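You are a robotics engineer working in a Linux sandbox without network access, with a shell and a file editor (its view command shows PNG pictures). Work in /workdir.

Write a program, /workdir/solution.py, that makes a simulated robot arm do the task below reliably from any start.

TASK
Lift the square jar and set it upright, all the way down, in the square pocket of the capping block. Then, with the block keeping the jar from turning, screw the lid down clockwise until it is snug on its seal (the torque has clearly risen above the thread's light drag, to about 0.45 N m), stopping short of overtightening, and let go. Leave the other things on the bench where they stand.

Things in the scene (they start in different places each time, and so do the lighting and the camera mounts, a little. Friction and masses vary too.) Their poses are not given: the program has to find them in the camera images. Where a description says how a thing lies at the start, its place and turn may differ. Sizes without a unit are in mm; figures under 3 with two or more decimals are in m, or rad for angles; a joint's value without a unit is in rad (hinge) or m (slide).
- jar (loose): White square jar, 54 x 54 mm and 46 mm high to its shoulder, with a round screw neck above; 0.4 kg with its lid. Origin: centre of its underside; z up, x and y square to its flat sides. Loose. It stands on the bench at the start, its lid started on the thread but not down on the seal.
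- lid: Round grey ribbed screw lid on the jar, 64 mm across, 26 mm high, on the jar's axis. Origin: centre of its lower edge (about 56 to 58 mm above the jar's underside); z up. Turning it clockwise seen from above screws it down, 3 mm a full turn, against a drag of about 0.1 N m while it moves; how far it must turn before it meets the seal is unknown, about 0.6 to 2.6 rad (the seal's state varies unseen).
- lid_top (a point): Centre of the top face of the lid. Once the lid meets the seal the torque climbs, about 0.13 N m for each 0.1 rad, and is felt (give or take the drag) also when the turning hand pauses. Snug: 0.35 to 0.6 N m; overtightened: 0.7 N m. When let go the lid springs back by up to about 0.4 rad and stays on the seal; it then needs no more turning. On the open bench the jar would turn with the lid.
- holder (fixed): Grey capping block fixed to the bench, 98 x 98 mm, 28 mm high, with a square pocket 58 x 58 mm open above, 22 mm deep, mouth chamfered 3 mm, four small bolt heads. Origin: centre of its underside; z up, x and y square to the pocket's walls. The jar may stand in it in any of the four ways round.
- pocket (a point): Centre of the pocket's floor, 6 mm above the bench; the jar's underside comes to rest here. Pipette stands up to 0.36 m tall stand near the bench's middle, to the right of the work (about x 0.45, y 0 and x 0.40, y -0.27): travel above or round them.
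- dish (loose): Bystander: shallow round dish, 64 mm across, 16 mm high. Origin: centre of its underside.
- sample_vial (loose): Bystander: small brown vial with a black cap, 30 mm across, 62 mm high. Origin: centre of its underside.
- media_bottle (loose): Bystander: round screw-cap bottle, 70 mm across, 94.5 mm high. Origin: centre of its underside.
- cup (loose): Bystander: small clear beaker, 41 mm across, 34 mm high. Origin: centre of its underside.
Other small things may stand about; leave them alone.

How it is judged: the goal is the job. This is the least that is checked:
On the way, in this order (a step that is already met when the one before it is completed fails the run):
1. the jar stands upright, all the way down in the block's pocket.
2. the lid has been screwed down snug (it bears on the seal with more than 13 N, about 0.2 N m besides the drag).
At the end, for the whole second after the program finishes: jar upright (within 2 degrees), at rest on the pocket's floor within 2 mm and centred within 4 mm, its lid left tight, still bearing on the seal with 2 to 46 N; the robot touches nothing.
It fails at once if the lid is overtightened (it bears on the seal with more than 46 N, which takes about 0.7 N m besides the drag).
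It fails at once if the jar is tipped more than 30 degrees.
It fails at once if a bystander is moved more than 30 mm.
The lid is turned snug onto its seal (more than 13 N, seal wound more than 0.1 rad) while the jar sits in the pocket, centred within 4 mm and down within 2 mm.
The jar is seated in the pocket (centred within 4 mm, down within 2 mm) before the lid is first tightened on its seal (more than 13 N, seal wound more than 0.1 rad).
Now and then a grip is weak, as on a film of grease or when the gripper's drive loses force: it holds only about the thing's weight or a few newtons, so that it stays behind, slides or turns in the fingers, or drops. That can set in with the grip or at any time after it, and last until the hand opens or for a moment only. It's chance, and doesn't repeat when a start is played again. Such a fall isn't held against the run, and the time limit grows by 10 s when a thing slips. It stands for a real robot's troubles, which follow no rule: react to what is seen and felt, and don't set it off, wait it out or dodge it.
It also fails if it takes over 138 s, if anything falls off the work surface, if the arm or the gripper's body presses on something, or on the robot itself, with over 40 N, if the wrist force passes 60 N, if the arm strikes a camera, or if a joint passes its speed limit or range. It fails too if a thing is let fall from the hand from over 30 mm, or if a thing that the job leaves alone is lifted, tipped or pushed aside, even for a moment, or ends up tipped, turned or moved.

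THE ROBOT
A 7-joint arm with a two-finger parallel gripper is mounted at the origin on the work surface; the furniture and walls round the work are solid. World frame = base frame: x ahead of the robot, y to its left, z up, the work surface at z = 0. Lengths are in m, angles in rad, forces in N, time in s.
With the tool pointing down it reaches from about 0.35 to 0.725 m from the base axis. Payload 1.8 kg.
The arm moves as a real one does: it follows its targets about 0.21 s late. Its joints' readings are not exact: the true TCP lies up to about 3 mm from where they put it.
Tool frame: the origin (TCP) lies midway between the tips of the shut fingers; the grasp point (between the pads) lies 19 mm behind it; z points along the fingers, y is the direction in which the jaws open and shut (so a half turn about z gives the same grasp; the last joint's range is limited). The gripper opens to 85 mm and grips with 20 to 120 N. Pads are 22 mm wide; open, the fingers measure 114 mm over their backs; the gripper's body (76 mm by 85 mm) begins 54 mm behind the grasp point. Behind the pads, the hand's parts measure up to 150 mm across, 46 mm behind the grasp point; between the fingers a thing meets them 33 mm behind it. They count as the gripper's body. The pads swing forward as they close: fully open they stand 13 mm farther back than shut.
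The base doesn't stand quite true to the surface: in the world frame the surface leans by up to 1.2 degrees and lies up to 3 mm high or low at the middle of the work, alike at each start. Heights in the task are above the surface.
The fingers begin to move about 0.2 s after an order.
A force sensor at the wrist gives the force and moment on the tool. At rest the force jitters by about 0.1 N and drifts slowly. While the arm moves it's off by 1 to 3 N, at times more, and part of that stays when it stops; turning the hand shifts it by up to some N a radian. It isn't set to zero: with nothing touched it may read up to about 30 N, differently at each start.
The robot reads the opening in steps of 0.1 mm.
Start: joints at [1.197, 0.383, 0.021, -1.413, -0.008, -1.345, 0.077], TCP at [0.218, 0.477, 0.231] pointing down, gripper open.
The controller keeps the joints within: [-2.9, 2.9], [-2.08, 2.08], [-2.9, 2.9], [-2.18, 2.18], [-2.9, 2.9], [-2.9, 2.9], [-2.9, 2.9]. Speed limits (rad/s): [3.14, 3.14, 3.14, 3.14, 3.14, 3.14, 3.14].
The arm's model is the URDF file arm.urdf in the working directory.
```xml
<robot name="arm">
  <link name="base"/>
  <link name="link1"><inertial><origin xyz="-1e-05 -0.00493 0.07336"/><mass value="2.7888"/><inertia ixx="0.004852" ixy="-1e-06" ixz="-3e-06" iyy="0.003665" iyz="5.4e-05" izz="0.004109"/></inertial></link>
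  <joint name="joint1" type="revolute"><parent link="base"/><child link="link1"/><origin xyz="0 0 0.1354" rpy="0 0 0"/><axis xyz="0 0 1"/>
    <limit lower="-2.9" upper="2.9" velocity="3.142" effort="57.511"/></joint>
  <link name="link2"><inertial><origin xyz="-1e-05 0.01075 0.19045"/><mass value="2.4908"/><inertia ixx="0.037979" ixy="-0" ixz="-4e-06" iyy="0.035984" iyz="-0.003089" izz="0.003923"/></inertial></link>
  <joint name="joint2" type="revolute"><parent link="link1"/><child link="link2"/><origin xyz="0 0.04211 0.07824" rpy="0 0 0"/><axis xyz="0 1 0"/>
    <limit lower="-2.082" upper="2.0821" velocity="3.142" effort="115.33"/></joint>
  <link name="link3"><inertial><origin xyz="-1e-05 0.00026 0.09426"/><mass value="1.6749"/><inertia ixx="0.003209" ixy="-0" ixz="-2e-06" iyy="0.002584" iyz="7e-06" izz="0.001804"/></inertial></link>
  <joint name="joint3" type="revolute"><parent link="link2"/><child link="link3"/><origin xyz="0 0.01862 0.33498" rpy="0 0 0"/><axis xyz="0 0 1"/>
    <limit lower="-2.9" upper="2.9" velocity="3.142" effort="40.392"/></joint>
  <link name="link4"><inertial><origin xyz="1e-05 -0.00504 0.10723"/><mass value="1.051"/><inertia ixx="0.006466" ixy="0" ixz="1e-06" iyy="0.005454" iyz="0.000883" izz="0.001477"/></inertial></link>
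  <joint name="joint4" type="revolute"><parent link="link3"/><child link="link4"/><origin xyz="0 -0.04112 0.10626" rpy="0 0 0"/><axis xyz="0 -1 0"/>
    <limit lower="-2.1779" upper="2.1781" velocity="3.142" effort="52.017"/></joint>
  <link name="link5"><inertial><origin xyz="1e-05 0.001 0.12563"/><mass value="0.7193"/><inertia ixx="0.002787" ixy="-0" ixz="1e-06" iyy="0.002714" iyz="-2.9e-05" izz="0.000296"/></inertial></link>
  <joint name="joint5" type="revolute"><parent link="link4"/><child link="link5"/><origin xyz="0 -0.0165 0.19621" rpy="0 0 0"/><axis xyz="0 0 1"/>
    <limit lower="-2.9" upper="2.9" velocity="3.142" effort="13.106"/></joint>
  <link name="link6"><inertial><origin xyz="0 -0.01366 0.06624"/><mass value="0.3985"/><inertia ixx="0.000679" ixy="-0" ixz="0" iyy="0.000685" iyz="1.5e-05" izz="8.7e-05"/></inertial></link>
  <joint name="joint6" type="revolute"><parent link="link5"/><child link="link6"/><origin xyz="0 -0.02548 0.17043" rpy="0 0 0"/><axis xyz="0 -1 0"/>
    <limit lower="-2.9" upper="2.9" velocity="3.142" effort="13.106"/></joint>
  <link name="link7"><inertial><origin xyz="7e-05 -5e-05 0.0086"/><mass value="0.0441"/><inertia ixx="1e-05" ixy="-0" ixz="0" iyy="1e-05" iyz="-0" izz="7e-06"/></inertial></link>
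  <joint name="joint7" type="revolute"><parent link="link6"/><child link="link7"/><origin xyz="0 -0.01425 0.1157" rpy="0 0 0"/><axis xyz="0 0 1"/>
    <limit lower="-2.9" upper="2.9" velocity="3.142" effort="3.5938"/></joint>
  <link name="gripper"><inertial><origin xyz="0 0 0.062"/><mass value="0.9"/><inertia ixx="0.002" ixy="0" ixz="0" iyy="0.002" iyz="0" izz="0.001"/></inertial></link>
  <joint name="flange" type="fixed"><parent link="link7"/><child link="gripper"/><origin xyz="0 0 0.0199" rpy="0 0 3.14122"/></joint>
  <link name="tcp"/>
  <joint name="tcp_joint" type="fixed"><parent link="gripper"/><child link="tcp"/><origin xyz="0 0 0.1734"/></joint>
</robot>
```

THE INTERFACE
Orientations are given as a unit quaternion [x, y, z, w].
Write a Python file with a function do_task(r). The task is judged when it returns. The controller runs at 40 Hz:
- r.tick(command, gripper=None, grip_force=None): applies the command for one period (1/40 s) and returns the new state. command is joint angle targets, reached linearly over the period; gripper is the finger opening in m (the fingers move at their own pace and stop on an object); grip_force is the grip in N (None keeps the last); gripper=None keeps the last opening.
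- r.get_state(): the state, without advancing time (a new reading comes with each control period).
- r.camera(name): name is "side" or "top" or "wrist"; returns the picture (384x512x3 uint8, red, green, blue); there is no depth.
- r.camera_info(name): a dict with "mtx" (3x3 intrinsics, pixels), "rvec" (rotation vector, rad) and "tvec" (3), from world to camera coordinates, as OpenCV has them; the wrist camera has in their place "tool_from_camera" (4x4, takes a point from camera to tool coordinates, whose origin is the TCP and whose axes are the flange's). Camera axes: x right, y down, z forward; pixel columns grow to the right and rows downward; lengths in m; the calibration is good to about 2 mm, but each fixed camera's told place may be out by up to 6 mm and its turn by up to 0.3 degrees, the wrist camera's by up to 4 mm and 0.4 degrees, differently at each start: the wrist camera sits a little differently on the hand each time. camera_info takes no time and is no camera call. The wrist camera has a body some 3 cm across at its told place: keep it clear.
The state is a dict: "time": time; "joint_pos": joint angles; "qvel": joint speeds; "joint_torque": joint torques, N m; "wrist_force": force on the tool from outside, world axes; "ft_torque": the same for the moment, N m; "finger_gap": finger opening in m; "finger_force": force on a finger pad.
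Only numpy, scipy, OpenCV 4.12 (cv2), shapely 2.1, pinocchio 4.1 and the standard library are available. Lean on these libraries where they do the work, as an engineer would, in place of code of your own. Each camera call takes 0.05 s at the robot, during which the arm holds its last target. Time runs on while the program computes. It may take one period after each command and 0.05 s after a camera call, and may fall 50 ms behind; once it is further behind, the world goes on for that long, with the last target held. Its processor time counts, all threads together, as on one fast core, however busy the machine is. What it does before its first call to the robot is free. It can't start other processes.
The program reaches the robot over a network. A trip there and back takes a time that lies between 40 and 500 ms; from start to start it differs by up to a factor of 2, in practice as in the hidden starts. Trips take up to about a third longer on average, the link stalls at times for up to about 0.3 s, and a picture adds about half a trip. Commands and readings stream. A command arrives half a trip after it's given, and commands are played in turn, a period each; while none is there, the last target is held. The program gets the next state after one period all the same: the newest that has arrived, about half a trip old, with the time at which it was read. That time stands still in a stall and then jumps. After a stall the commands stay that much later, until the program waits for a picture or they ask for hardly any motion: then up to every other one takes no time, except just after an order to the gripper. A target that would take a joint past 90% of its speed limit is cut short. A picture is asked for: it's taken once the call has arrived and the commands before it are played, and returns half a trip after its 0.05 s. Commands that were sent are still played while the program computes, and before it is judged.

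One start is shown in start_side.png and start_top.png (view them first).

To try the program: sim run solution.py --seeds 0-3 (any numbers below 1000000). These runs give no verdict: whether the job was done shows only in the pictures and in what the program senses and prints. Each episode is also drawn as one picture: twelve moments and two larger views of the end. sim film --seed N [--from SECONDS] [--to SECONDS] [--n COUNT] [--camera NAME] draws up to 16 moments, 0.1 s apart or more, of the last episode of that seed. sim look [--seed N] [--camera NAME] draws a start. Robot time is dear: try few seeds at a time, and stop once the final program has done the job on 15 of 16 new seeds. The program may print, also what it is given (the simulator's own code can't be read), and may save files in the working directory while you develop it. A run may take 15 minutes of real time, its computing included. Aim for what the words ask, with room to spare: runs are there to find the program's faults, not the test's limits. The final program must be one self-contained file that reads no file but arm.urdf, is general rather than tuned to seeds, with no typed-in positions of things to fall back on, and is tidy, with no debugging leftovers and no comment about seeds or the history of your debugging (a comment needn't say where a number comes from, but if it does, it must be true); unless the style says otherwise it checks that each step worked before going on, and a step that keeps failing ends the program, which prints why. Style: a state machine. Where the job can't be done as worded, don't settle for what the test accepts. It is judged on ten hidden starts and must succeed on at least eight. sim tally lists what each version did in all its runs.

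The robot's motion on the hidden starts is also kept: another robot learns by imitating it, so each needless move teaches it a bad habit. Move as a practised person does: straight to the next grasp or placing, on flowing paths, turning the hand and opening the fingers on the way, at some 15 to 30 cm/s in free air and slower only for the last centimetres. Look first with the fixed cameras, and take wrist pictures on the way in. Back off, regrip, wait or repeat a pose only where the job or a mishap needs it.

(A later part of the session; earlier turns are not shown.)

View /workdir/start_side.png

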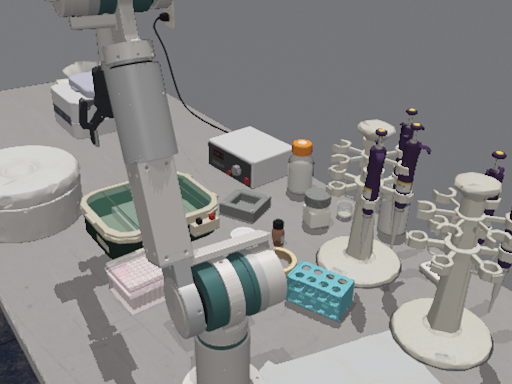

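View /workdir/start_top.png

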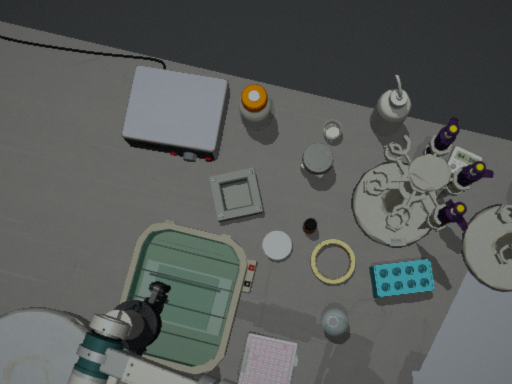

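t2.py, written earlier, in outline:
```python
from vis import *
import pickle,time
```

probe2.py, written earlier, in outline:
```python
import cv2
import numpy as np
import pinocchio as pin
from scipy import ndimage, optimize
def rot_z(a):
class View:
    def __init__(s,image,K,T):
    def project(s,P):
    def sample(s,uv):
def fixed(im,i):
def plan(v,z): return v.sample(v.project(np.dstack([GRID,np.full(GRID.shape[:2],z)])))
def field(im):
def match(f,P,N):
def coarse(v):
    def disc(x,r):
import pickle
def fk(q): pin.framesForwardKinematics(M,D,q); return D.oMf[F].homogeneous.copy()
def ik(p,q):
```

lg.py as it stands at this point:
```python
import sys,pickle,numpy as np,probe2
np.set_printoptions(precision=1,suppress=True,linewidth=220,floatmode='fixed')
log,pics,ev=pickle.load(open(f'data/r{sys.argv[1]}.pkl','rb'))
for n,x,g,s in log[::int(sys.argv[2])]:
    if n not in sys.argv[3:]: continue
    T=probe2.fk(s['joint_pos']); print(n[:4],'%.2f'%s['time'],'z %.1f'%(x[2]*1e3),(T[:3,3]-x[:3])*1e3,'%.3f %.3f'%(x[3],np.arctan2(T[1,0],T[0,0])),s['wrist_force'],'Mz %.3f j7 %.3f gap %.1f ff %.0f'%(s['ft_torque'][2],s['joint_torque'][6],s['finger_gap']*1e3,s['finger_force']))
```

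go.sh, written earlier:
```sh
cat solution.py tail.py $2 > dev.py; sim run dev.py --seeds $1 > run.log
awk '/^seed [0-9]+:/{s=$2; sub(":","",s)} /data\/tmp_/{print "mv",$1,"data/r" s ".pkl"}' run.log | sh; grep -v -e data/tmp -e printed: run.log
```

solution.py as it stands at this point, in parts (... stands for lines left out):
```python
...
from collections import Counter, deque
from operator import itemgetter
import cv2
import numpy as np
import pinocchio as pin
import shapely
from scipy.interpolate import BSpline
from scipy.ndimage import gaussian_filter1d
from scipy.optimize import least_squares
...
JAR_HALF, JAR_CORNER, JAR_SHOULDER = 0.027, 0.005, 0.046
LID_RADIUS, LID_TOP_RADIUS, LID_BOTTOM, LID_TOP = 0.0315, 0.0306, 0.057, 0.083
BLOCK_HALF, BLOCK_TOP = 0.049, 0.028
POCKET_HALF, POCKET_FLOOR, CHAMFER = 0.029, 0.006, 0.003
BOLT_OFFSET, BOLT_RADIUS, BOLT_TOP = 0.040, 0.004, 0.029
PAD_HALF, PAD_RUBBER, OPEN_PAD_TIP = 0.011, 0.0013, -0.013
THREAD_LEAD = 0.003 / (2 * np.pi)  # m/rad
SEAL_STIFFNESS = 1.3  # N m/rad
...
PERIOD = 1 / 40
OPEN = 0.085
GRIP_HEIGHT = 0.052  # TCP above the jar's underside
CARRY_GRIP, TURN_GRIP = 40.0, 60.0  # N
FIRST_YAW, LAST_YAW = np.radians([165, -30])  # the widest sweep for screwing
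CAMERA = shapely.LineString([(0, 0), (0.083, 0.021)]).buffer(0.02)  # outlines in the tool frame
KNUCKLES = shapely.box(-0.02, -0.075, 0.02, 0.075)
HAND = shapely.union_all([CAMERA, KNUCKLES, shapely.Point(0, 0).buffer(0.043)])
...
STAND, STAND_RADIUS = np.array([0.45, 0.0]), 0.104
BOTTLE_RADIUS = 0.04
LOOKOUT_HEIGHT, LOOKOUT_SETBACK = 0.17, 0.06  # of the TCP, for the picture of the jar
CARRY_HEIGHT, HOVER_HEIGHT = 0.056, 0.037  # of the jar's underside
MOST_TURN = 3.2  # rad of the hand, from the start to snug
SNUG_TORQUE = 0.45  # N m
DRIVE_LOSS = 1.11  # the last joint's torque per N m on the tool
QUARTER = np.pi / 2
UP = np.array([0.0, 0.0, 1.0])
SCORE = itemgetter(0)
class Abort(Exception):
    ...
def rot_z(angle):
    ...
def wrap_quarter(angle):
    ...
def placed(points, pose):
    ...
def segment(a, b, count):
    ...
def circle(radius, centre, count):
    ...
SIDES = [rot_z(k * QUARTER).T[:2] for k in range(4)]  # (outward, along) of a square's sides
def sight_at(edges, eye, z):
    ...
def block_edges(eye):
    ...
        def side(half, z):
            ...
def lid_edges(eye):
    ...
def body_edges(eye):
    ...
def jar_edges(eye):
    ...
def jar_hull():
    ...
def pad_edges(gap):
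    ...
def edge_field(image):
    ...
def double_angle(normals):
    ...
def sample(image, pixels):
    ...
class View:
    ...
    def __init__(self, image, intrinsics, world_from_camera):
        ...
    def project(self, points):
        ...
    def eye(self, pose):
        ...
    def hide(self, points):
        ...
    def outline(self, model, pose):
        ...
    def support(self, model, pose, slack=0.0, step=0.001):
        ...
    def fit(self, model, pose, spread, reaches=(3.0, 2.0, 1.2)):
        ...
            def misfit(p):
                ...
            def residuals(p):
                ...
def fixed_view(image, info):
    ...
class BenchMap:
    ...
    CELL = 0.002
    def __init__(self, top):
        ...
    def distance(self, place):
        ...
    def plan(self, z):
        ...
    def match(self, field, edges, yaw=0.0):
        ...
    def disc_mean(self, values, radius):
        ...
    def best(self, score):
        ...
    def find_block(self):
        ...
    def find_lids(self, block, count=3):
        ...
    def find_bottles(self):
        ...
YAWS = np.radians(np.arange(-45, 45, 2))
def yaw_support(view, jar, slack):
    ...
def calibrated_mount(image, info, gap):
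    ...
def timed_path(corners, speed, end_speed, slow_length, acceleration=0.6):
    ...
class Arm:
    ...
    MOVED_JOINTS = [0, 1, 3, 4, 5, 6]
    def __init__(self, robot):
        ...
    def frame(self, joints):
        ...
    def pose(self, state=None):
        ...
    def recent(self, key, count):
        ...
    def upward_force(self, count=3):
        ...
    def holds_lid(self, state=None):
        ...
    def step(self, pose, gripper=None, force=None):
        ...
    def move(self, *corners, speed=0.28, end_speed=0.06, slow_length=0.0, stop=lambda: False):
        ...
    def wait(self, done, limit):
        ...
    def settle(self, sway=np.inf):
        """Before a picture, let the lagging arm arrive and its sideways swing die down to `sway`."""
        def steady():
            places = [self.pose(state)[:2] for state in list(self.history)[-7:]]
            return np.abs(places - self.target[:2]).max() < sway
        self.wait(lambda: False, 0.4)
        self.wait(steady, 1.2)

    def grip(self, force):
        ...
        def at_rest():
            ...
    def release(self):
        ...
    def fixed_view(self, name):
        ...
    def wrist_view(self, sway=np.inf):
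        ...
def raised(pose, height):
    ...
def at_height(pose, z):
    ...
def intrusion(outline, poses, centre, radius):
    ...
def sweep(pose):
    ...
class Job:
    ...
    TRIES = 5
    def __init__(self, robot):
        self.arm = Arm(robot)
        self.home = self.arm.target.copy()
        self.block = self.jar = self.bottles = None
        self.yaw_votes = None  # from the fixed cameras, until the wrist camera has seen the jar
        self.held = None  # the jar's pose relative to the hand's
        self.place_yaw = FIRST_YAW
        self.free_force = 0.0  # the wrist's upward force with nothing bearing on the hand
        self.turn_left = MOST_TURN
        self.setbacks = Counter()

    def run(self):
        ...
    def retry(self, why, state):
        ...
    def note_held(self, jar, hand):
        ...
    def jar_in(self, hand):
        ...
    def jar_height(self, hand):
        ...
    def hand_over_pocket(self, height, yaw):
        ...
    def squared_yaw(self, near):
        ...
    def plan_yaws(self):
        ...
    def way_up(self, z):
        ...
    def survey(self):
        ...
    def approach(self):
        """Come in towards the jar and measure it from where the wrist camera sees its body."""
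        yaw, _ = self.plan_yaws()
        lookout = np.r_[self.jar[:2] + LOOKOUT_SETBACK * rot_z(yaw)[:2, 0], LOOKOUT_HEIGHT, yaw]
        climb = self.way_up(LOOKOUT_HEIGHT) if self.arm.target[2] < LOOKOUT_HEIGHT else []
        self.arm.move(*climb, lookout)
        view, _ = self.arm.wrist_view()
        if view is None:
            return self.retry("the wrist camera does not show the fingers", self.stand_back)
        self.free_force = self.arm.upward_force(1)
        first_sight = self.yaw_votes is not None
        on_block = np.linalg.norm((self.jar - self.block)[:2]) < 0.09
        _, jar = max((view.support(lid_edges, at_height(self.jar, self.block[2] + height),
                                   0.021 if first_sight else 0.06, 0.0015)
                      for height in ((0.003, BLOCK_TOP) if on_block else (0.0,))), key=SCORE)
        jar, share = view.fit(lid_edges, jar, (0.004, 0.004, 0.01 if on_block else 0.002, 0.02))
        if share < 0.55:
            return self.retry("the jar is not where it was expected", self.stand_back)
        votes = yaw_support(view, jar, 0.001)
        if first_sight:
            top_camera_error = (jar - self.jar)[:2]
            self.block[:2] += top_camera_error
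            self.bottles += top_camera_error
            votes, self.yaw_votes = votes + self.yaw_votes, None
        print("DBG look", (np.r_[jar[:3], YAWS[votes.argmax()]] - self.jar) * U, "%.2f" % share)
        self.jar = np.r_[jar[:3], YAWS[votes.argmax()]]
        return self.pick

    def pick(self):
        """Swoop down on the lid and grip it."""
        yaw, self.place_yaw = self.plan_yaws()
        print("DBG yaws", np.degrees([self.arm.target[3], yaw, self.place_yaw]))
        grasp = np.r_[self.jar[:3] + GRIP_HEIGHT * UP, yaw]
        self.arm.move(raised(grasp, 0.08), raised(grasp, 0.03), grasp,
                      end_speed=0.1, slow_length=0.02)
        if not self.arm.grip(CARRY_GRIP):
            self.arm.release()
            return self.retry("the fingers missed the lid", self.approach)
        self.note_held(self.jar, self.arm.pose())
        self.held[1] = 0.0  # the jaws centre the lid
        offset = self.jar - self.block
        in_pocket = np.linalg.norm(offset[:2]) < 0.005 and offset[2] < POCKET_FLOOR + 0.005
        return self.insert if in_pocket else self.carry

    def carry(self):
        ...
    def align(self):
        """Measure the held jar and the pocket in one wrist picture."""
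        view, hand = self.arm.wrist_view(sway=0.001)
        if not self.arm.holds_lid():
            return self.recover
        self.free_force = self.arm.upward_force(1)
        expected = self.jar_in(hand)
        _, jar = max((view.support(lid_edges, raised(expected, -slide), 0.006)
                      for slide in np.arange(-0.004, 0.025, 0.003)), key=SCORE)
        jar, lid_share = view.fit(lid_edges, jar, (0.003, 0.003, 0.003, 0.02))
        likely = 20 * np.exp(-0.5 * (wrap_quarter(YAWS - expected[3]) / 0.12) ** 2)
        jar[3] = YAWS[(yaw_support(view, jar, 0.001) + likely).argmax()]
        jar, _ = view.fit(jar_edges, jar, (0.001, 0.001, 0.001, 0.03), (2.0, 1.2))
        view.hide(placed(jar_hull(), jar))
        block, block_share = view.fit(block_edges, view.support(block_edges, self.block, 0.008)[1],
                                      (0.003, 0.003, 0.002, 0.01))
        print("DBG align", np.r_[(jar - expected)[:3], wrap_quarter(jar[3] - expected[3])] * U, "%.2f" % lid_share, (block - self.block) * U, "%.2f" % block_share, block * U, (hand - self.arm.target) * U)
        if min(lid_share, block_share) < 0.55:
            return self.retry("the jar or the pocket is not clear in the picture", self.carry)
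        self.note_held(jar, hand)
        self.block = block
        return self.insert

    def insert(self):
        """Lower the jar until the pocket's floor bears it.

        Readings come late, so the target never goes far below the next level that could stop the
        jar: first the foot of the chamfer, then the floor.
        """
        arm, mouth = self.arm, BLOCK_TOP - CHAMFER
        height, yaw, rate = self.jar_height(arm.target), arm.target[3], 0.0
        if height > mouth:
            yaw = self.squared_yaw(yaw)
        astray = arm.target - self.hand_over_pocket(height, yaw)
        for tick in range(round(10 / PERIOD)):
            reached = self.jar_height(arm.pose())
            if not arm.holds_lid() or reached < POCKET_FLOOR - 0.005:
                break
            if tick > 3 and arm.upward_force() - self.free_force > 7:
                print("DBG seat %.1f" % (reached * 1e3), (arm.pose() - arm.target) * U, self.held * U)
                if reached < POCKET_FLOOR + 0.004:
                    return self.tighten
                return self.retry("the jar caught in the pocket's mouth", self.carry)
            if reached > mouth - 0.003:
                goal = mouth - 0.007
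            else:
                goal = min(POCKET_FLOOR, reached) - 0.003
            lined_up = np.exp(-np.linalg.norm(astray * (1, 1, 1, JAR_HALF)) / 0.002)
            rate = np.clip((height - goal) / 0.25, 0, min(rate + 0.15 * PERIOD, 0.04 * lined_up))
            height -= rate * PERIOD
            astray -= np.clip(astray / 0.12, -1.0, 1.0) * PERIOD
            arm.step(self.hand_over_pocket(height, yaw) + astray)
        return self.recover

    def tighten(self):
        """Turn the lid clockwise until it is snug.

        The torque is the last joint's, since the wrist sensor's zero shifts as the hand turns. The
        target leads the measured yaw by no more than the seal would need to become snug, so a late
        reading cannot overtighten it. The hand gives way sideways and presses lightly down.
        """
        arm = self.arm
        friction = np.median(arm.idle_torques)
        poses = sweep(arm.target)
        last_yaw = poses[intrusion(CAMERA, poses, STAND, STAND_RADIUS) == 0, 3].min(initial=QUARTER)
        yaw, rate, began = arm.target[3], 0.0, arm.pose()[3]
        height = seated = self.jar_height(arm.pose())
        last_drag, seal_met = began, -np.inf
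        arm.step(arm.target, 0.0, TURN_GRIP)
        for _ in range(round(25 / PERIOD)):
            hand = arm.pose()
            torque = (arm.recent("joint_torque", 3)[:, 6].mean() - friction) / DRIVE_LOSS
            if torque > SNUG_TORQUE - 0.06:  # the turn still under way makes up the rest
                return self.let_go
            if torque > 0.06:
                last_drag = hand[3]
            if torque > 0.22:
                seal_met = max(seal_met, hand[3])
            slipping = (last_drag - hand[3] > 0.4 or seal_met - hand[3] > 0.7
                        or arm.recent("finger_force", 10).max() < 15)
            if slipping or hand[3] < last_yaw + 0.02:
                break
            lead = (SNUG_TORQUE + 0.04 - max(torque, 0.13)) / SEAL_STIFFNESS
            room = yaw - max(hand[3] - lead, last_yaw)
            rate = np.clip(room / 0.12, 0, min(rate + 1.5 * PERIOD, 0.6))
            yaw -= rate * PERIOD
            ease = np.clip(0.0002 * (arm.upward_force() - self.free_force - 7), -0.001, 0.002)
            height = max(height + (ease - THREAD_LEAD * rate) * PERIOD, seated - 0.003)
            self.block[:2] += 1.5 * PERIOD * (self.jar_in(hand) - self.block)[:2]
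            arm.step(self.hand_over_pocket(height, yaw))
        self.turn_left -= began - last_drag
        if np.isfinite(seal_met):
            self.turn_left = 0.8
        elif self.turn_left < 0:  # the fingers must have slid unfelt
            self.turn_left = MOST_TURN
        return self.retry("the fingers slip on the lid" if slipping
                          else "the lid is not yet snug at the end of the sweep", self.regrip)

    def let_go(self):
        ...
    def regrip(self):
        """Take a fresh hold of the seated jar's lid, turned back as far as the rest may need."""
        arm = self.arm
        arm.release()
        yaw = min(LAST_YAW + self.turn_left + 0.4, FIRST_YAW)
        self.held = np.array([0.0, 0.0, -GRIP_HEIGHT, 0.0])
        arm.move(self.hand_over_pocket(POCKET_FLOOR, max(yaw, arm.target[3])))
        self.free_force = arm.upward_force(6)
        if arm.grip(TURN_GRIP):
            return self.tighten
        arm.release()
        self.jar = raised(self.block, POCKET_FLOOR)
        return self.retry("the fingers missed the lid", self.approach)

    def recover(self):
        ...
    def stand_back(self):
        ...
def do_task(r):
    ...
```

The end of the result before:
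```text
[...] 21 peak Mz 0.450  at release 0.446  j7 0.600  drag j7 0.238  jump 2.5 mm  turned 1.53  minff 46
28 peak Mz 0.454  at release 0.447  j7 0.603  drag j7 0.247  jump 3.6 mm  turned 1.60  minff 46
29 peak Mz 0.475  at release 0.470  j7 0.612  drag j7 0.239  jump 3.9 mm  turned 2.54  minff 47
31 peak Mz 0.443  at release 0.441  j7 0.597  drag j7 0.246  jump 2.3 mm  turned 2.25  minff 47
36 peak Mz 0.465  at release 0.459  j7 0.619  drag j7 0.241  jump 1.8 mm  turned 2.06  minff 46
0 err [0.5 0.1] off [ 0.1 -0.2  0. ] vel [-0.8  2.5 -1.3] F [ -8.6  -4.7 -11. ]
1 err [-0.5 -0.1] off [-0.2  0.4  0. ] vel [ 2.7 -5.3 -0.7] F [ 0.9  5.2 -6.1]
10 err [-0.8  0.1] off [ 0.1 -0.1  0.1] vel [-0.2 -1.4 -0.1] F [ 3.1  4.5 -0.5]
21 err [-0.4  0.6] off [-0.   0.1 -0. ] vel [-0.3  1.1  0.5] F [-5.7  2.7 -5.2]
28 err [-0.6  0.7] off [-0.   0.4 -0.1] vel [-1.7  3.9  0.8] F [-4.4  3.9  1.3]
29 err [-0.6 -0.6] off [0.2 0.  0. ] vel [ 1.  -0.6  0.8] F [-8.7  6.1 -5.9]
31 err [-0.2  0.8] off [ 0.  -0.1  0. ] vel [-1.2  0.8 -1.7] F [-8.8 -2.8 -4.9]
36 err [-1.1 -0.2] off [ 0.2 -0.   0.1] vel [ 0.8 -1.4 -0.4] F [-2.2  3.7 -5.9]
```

```bash
cd /workdir; cat > t7.py <<'E'
import sys,pickle
from solution import *
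from t2 import U
import probe2
np.set_printoptions(precision=1)
for s in sys.argv[1:]:
    log,pics,ev=pickle.load(open(f'data/r{s}.pkl','rb'))
    for e in [e for e in ev if e['name']=='align']:
        _,im,i,st,_=pics[e['npic']-1]; T=probe2.fk(st['joint_pos']); v=View(im,i['mtx'],T@e['mount']); hand=np.r_[T[:3,3],np.arctan2(T[1,0],T[0,0])]
        j=np.r_[placed(e['held'][:3],hand),hand[3]+e['held'][3]]; x=np.r_[rot_z(hand[3])[:,0],0]
        sw=np.arange(-.006,.0061,.001); sc=np.array([[v.support(body_edges,j+w*x+[0,0,0,a])[0] for a in np.radians(np.arange(-8,9,2))] for w in sw]).max(1)
        b,sh=v.fit(body_edges,j+sw[sc.argmax()]*x,(.001,.001,1e-4,.03),(1.5,1.2))
        print(s,sc.round().astype(int),(b-j)[:3]@rot_z(hand[3])*1e3,'%.1f %.2f'%((b-j)[3]*57.3,sh))
E
python3 t7.py 0 1 2 3 4 5 6 7 10 11 15 21 28 29 31 35 36
```

```text
0 [14 14 16 17 26 42 52 42 22 13 11 16 23] [-0.1  0.3 -0. ] -0.5 0.93
1 [26 28 33 37 43 48 52 34 22 19 19 22 29] [-0.3  0.8 -0. ] -0.7 0.79
2 [17 21 23 25 28 44 49 29 20 15 11 16 19] [-0.2 -0.1 -0. ] -0.1 0.88
3 [24 25 23 27 31 47 58 41 34 24 17 18 19] [-0.2  0.6 -0. ] 0.1 0.93
4 [23 25 30 33 32 45 52 41 38 34 31 28 26] [-0.1  0.3 -0. ] -0.1 0.97
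5 [17 17 18 21 26 35 38 30 17 14 16 21 26] [-0.2 -0.1  0. ] 0.3 0.83
6 [18 17 17 20 28 31 41 28 21 14 13 17 22] [-0.1  0.  -0. ] 0.1 0.78
7 [16 17 17 19 26 40 45 31 17 14 13 21 31] [-0.2  0.1 -0. ] -0.1 0.90
10 [15 16 17 20 28 43 44 24 15 11 12 21 35] [-0.5  0.6 -0. ] -1.6 0.93
11 [13 14 15 18 22 35 49 32 21 11  9 11 17] [ 0.1 -0.5 -0. ] 0.9 0.90
15 [15 14 13 14 16 21 29 19 22 18 15 18 23] [-0.2  0.2 -0. ] -0.4 0.93
21 [15 18 18 20 19 25 29 22 18 14 13 19 31] [ 6.7  0.2 -0. ] -0.4 0.67
28 [12 13 14 16 18 31 50 42 18 11 11  9 12] [ 0.3 -0.1 -0. ] -0.2 0.93
29 [22 26 31 33 36 49 60 50 36 36 33 25 32] [ 0.2  0.4 -0. ] -0.4 0.99
31 [13 12 13 17 21 38 45 31 26 18  9  9 13] [-0.1  0.  -0. ] -0.1 0.82
35 [35 30 35 43 51 57 52 41 40 37 35 37 42] [-0.6  0.8 -0. ] -0.1 0.90
36 [16 17 18 21 28 34 48 38 27 21 16 14 20] [ 0.   0.3 -0. ] 0.1 0.88
```

```bash
cd /workdir; python3 - <<'E'
s=open('solution.py').read()
def rep(a,b):
    global s
    assert a in s,a
    s=s.replace(a,b)
rep("self.wait(steady, 1.2)","self.wait(steady, 0.8)")
rep("sway=0.001)","sway=0.0013)")
rep("self.arm.move(*climb, lookout)","self.arm.move(*climb, lookout, end_speed=0.07, slow_length=0.012)")
rep('''        view.hide(placed(jar_hull(), jar))
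''','''        across_jaws = np.r_[rot_z(hand[3])[:, 0], 0]
        support, foot = max((view.support(body_edges, jar + swing * across_jaws)
                             for swing in np.linspace(-0.008, 0.008, 33)), key=SCORE)
        swung = support > view.support(body_edges, jar)[0] + 15
        view.hide(placed(jar_hull(), jar))
''')
rep('''        self.note_held(jar, hand)
        self.block = block
        return self.insert
''','''        self.note_held(foot if swung else jar, hand)
        self.askew = swung or abs(self.held[2] + GRIP_HEIGHT) > 0.008
        self.block = block
        if self.jar_height(hand) < BLOCK_TOP + 0.003:
            return self.retry("the jar has slid down in the fingers", self.carry)
        return self.insert
''')
rep('''        self.place_yaw = FIRST_YAW
''','''        self.askew = False  # whether the jar has slid or swung in the fingers
        self.place_yaw = FIRST_YAW
''')
rep('''                    return self.tighten
                return self.retry("the jar caught''','''                    return self.regrip if self.askew else self.tighten
                return self.retry("the jar caught''')
rep('''        offset = self.jar - self.block
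        in_pocket = np.linalg.norm(offset[:2]) < 0.005 and offset[2] < POCKET_FLOOR + 0.005
        return self.insert if in_pocket else self.carry
''','''        self.askew = False
        offset = self.jar - self.block
        if np.linalg.norm(offset[:2]) < 0.008 and offset[2] < POCKET_FLOOR + 0.006:
            self.block[:3] = self.jar[:3] - POCKET_FLOOR * UP  # it has fallen into the pocket
            return self.insert
        return self.carry
''')
rep('''            self.block[:2] += 1.5 * PERIOD * (self.jar_in(hand) - self.block)[:2]
''','''            give = 1.5 * PERIOD * (self.jar_in(hand) - self.block)[:2]
            self.block[:2] = np.clip(self.block[:2] + give, axis - 0.004, axis + 0.004)
''')
rep('''        last_drag, seal_met = began, -np.inf
''','''        axis = self.block[:2].copy()
        last_drag, seal_met = began, -np.inf  # the yaws at which these were felt
''')
open('solution.py','w').write(s)
E
cat > inj.py <<'E'
def hook(s,g,f):
    s.n=getattr(s,'n',0)+(s.name==STATE)
    if s.name==STATE and s.n==AT: print('INJECT',STATE,AT); s.on=True; return .0675,f
    if getattr(s,'on',False):
        if g is not None and g>.07: s.on=False
        elif s.n>=AT+LEN or (s.name!=STATE and LEN<500): s.on=False; return 0.,f
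    return g,f
Rec.hook=hook
_t=Rec.tick
def tick(s,q,g=None,f=None):
    st=_t(s,q,g,f); st['finger_force']=60.; return st
Rec.tick=tick
E
t(){ echo "STATE,AT,LEN='$2',$3,$4" | cat - inj.py > inj1.py; bash go.sh $1 inj1.py | grep -v -e "DBG lids" -e "1 run" -e axis; }
t 40 carry 1 22; t 41 insert 22 14; t 42 tighten 90 9999; t 43 carry 24 8
```

```text
seed 40: ran (28.87 s, 0.57 s of it while the program computed)
  peaks (forces smoothed over 0.04 s; joint_speed as a share of its limit): {'wrist_N': 8.95, 'joint_speed': 0.51}
    DBG look [ 8.4  4.4 -0.6  0. ] 0.90
    DBG yaws [157.7 157.7 165. ]
    INJECT carry 1
    9.5 s: the jar slipped in the fingers
    DBG look [  1.5 -47.7 -53.7   0.4] 0.90
    DBG yaws [159.3 159.7 165. ]
    DBG align [-0.1 -0.2 -1.6 -0.1] 0.82 [-0.1  0.6 -0.8 -0.1] 0.89 [487.1 459.3  -0.8 -17.8] [ 0.1 -0.   0.1 -0. ]
    DBG seat 5.6 [ 0.5 -0.   2.8  0.6] [   1.     0.2  -54.4 -182.7]
    Done: the jar is seated and its lid was tightened to 0.45 N m
    survey@0.0 approach@0.0 pick@4.8 carry@7.0 recover@8.3 approach@9.5 pick@12.0 carry@14.4 align@16.1 insert@17.5 tighten@20.4 let_go@25.4
seed 40 drawn, picture: /workdir/pics/film_33_40.png
seed 41: ran (30.52 s, 0.64 s of it while the program computed)
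  peaks (forces smoothed over 0.04 s; joint_speed as a share of its limit): {'wrist_N': 19.16, 'joint_speed': 0.55}
    DBG look [ 5.9 -3.3 -0.2  0. ] 0.92
    DBG yaws [163.9 163.9 162. ]
    DBG align [-0.8  0.3 -1.  -0.3] 0.82 [-1.5  0.6 -0.6 -0.2] 0.81 [530.8 236.6  -0.7  12.9] [-0.5  0.8 -0.2  0. ]
    INJECT insert 22
    DBG seat 20.3 [1.4 1.2 7.5 0. ] [   1.1   -0.   -54.  -149.2]
    10.9 s: the jar caught in the pocket's mouth
    DBG align [  0.6  -0.3 -15.8  -0. ] 0.74 [ 0.1 -0.3  0.7 -0.1] 0.79 [530.9 236.3   0.   12.8] [1.1 1.3 4.3 0.3]
    13.7 s: the jar has slid down in the fingers
    DBG align [-2.1  0.6 -0.   0.3] 0.81 [-0.1  0.3 -0.5  0. ] 0.79 [530.8 236.6  -0.5  12.8] [-0.2  0.5  0.1  0. ]
    DBG seat 4.3 [ 0.7 -0.3  2.7  0.3] [   1.1    0.2  -69.8 -148.9]
    Done: the jar is seated and its lid was tightened to 0.45 N m
    survey@0.0 approach@0.0 pick@4.2 carry@6.4 align@7.9 insert@9.3 carry@10.9 align@11.9 carry@13.7 align@14.7 insert@15.8 regrip@18.7 tighten@20.6 let_go@27.2
seed 41 drawn, picture: /workdir/pics/film_34_41.png
seed 42: ran (25.23 s, 0.47 s of it while the program computed)
  peaks (forces smoothed over 0.04 s; joint_speed as a share of its limit): {'wrist_N': 10.34, 'joint_speed': 0.6}
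    DBG look [-2.2  1.7 -3.   0. ] 0.98
    DBG yaws [157.3 160.3 123. ]
    DBG align [-0.2 -0.1  0.5  1.3] 0.79 [-0.3  0.1 -1.7  0.2] 0.94 [482.5 161.8  -1.7   7.8] [ 0.  -0.1  0.  -0. ]
    DBG seat 5.4 [ 0.4  0.   2.6 -0.2] [   0.6    0.2  -52.5 -114. ]
    INJECT tighten 90
    15.8 s: the fingers slip on the lid
    Done: the jar is seated and its lid was tightened to 0.48 N m
    survey@0.0 approach@0.0 pick@4.1 carry@6.2 align@8.0 insert@9.5 tighten@12.0 regrip@15.8 tighten@18.7 let_go@21.9
seed 42 drawn, picture: /workdir/pics/film_35_42.png
seed 43: ran (24.67 s, 1.16 s of it while the program computed)
  peaks (forces smoothed over 0.04 s; joint_speed as a share of its limit): {'wrist_N': 7.16, 'joint_speed': 0.54}
    DBG look [-0.9 -3.6 -1.2  0. ] 0.92
    DBG yaws [155.9 155.9 165. ]
    INJECT carry 24
    8.3 s: the jar slipped in the fingers
    10.4 s: the jar is not where it was expected
    16.9 s: the jar is not where it was expected
    DBG look [  1.6  -2.1 -61.5   0. ] 0.86
    DBG yaws [100. 100. 165.]
    Stopped: the pose [0.3 0.2 0.1 1.7] is out of reach
    survey@0.0 approach@0.0 pick@3.9 carry@6.0 recover@7.3 approach@8.3 stand_back@10.4 survey@13.1 approach@13.1 stand_back@16.9 survey@18.7 approach@18.7
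seed 43 drawn, picture: /workdir/pics/film_36_43.png
```

View /workdir/pics/film_36_43.png

View /workdir/pics/film_35_42.png

```bash
cd /workdir; grep lids run.log; python3 lg.py 43 3 carry recover | cut -c1-110
```

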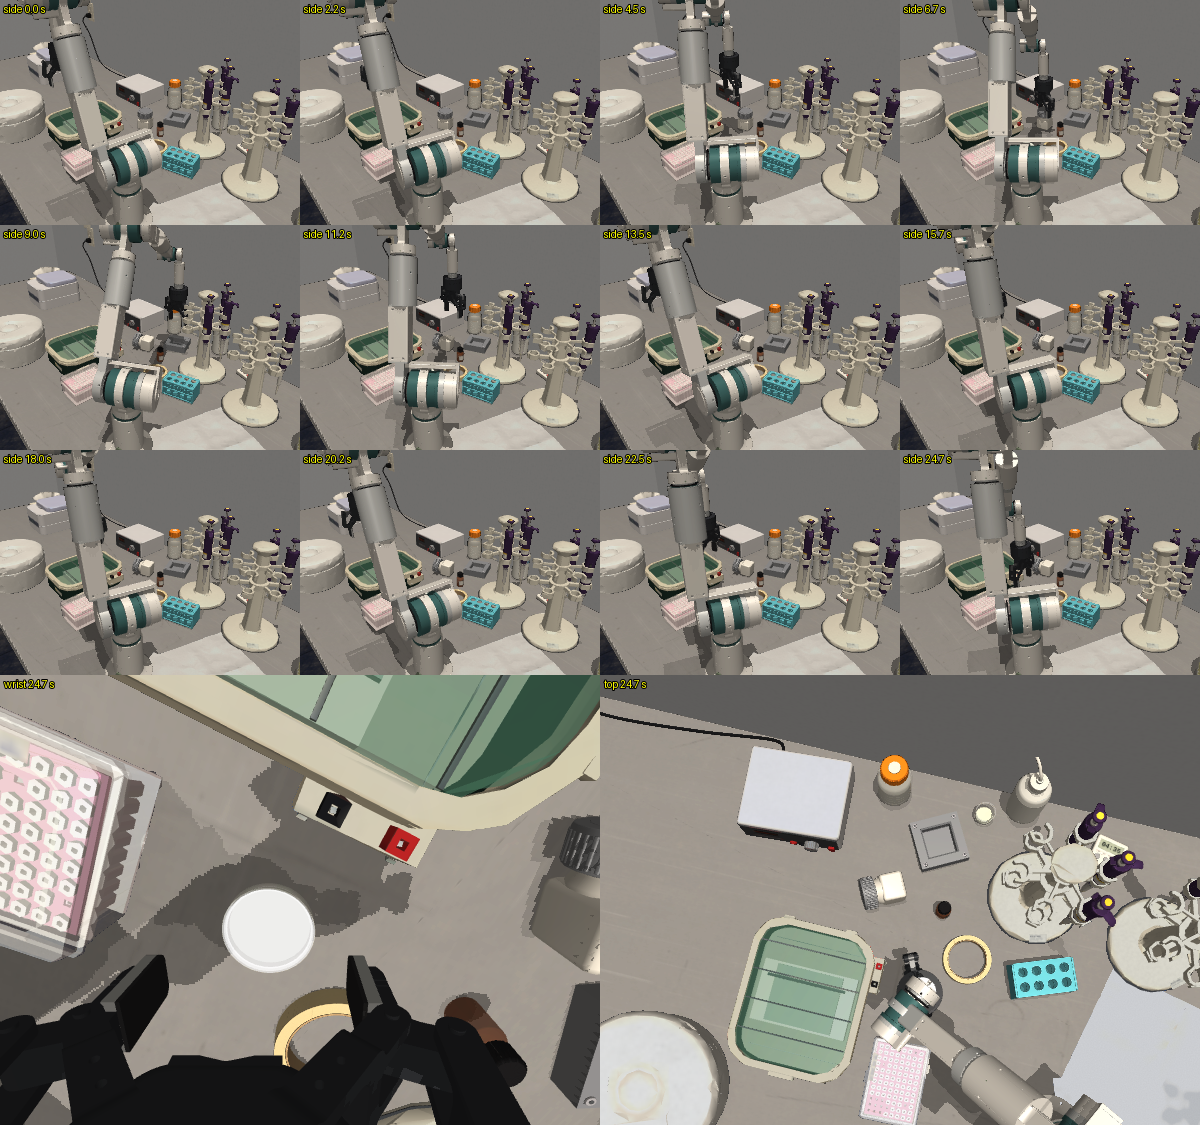

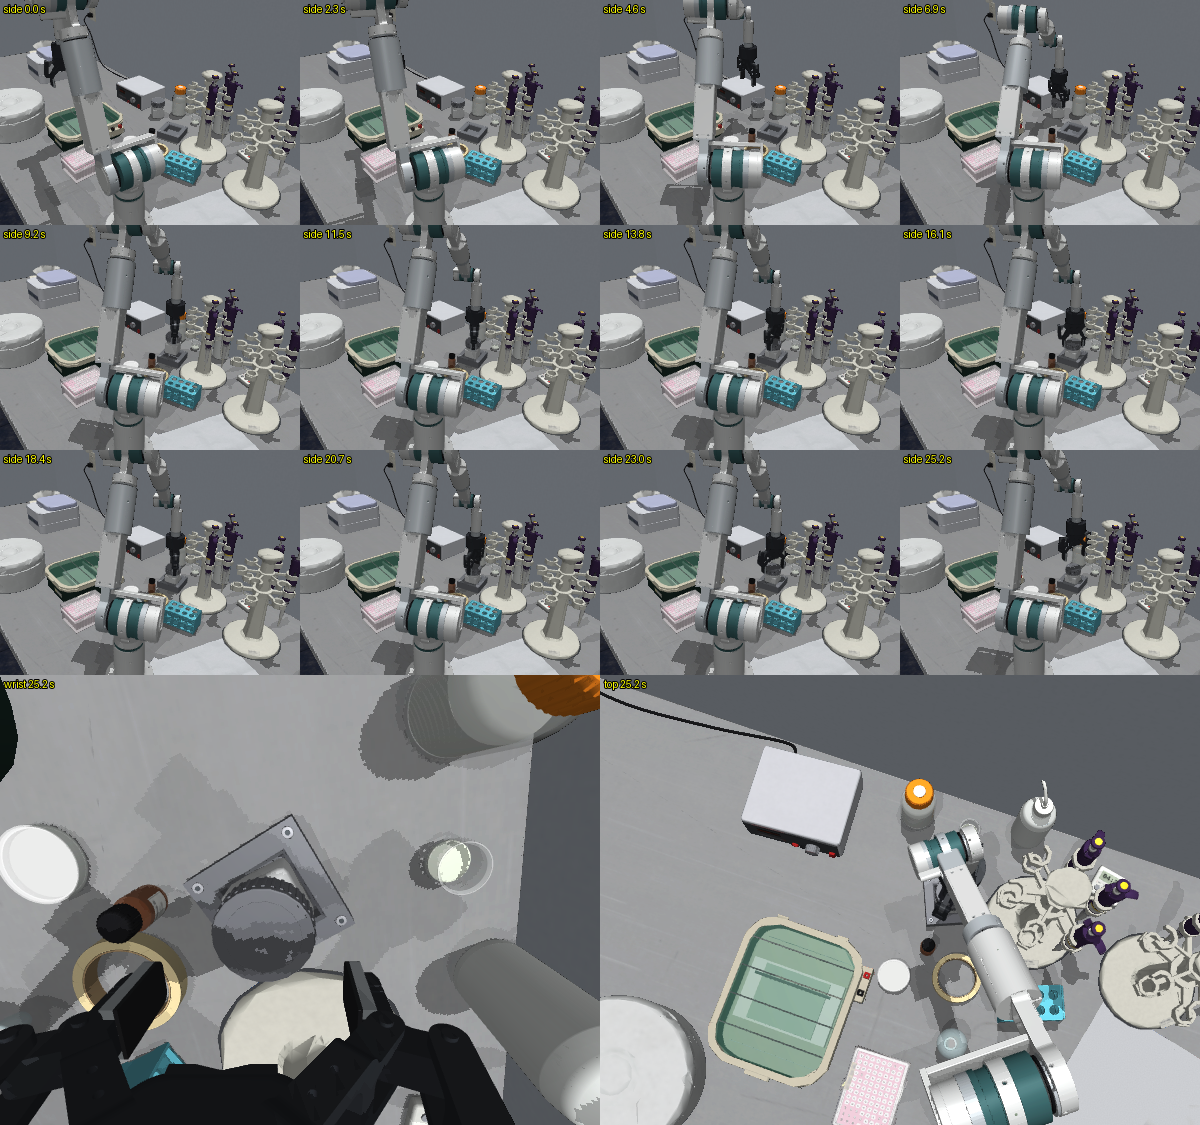

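```text
    DBG lids ['1.16', '0.61', '0.58'] [442. 276.   0.   0.] [567.8 190.7   0.   14.1] [[682. 278.]]
    DBG lids ['0.62', '0.59', '0.28'] [262. 236.   0.   0.] [567.8 190.6  -0.   13.9] [[682. 278.]]
    DBG lids ['0.62', '0.60', '0.28'] [262. 236.   0.   0.] [567.8 190.5  -0.   14. ] [[682. 278.]]
carr 6.03 z 51.0 [ 0.5 -0.6  0.4] 2.721 2.720 [-1.4  2.6  5.6] Mz 0.039 j7 -0.111 gap 62.9 ff 60
carr 6.11 z 52.4 [ 0.5 -0.6 -0.9] 2.721 2.720 [-1.4  1.9  2.2] Mz 0.035 j7 -0.100 gap 62.9 ff 60
carr 6.18 z 56.3 [ 0.4 -0.5 -4.9] 2.721 2.720 [-1.4  2.2  4.2] Mz 0.035 j7 -0.098 gap 62.9 ff 60
carr 6.26 z 63.4 [  0.1  -0.3 -12.0] 2.722 2.720 [-1.5  1.7  3.4] Mz 0.045 j7 -0.108 gap 62.9 ff 60
carr 6.33 z 73.8 [ -0.9   0.4 -22.4] 2.723 2.720 [-1.3  1.6  3.9] Mz 0.040 j7 -0.100 gap 62.9 ff 60
carr 6.33 z 86.8 [ -3.6   2.2 -35.4] 2.726 2.720 [-1.3  1.6  3.9] Mz 0.040 j7 -0.100 gap 62.9 ff 60
carr 6.40 z 99.5 [-10.7   7.1 -48.0] 2.735 2.720 [-1.7  1.8  3.8] Mz 0.042 j7 -0.097 gap 62.9 ff 60
carr 6.55 z 106.7 [-23.6  15.9 -55.2] 2.751 2.720 [-0.4  2.3 -0.2] Mz 0.036 j7 -0.106 gap 62.9 ff 60
carr 6.62 z 108.5 [-43.1  26.1 -56.4] 2.772 2.717 [-2.2  1.8 -7.9] Mz 0.053 j7 -0.100 gap 62.9 ff 60
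carr 6.67 z 108.7 [-63.8  36.6 -53.6] 2.793 2.715 [-3.7  1.5 -6.9] Mz 0.060 j7 -0.102 gap 62.9 ff 60
carr 6.73 z 108.7 [-78.7  48.8 -45.5] 2.814 2.721 [-1.1  4.0 -6.7] Mz 0.049 j7 -0.105 gap 62.9 ff 60
carr 6.86 z 108.7 [-85.5  58.9 -25.7] 2.833 2.731 [-2.0  2.2 -6.5] Mz 0.035 j7 -0.098 gap 62.9 ff 60
carr 6.92 z 108.6 [-93.7  64.0 -17.8] 2.850 2.738 [-2.0  3.6 -4.7] Mz 0.040 j7 -0.105 gap 62.9 ff 60
carr 6.99 z 108.2 [-93.5  63.5  -9.5] 2.862 2.753 [-2.8  4.0 -5.1] Mz 0.052 j7 -0.105 gap 62.9 ff 60
carr 7.08 z 106.9 [-80.6  56.0  -0.2] 2.872 2.778 [-0.1  1.0 -0.6] Mz 0.057 j7 -0.104 gap 67.4 ff 60
carr 7.16 z 104.5 [-69.5  49.4   4.5] 2.877 2.796 [-1.9  2.6 -1.0] Mz 0.044 j7 -0.111 gap 67.5 ff 60
carr 7.23 z 101.2 [-56.0  40.0   8.7] 2.879 2.816 [-2.8  2.5 -1.8] Mz 0.056 j7 -0.097 gap 66.9 ff 60
carr 7.31 z 97.5 [-41.3  29.4  12.7] 2.879 2.833 [-0.7  1.7 -2.5] Mz 0.046 j7 -0.108 gap 56.9 ff 60
reco 7.36 z 97.5 [-32.2  22.7  12.7] 2.879 2.841 [-0.2  2.3 -2.0] Mz 0.049 j7 -0.097 gap 49.4 ff 60
reco 7.43 z 97.5 [-19.4  12.3  12.5] 2.879 2.853 [-1.3  1.5 -2.4] Mz 0.045 j7 -0.107 gap 38.1 ff 60
reco 7.51 z 97.5 [-11.0   7.8  11.5] 2.879 2.862 [-0.5  2.0 -1.3] Mz 0.049 j7 -0.106 gap 26.8 ff 60
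reco 7.58 z 97.5 [-6.2  4.3  9.7] 2.879 2.869 [-1.2  1.9 -1.1] Mz 0.041 j7 -0.095 gap 16.8 ff 60
reco 7.65 z 97.5 [-2.7  1.0  6.8] 2.879 2.874 [-0.7  1.9 -0.9] Mz 0.051 j7 -0.103 gap 5.4 ff 60
reco 7.76 z 97.5 [-2.0  0.8  2.6] 2.879 2.877 [-1.0  1.8 -1.6] Mz 0.050 j7 -0.104 gap 0.0 ff 60
reco 7.83 z 97.5 [-1.2  0.8  1.5] 2.879 2.879 [-1.1  2.1 -1.8] Mz 0.051 j7 -0.101 gap 4.7 ff 60
reco 7.90 z 97.5 [-0.9  1.0  0.8] 2.879 2.880 [-0.8  1.8 -1.8] Mz 0.049 j7 -0.102 gap 15.8 ff 60
reco 7.97 z 97.5 [-0.8  1.6  0.5] 2.879 2.881 [-0.9  2.2 -1.6] Mz 0.046 j7 -0.101 gap 27.0 ff 60
reco 8.01 z 97.5 [-0.8  1.8  0.4] 2.879 2.882 [-1.2  2.2 -1.5] Mz 0.042 j7 -0.105 gap 32.0 ff 60
reco 8.01 z 97.5 [-0.8  1.8  0.4] 2.879 2.882 [-1.2  2.2 -1.5] Mz 0.042 j7 -0.105 gap 32.0 ff 60
reco 8.01 z 97.5 [-0.8  1.8  0.4] 2.879 2.882 [-1.2  2.2 -1.5] Mz 0.042 j7 -0.105 gap 32.0 ff 60
reco 8.27 z 97.5 [-0.5  1.0  0.1] 2.879 2.881 [-1.0  2.3 -1.0] Mz 0.058 j7 -0.096 gap 70.0 ff 60
```

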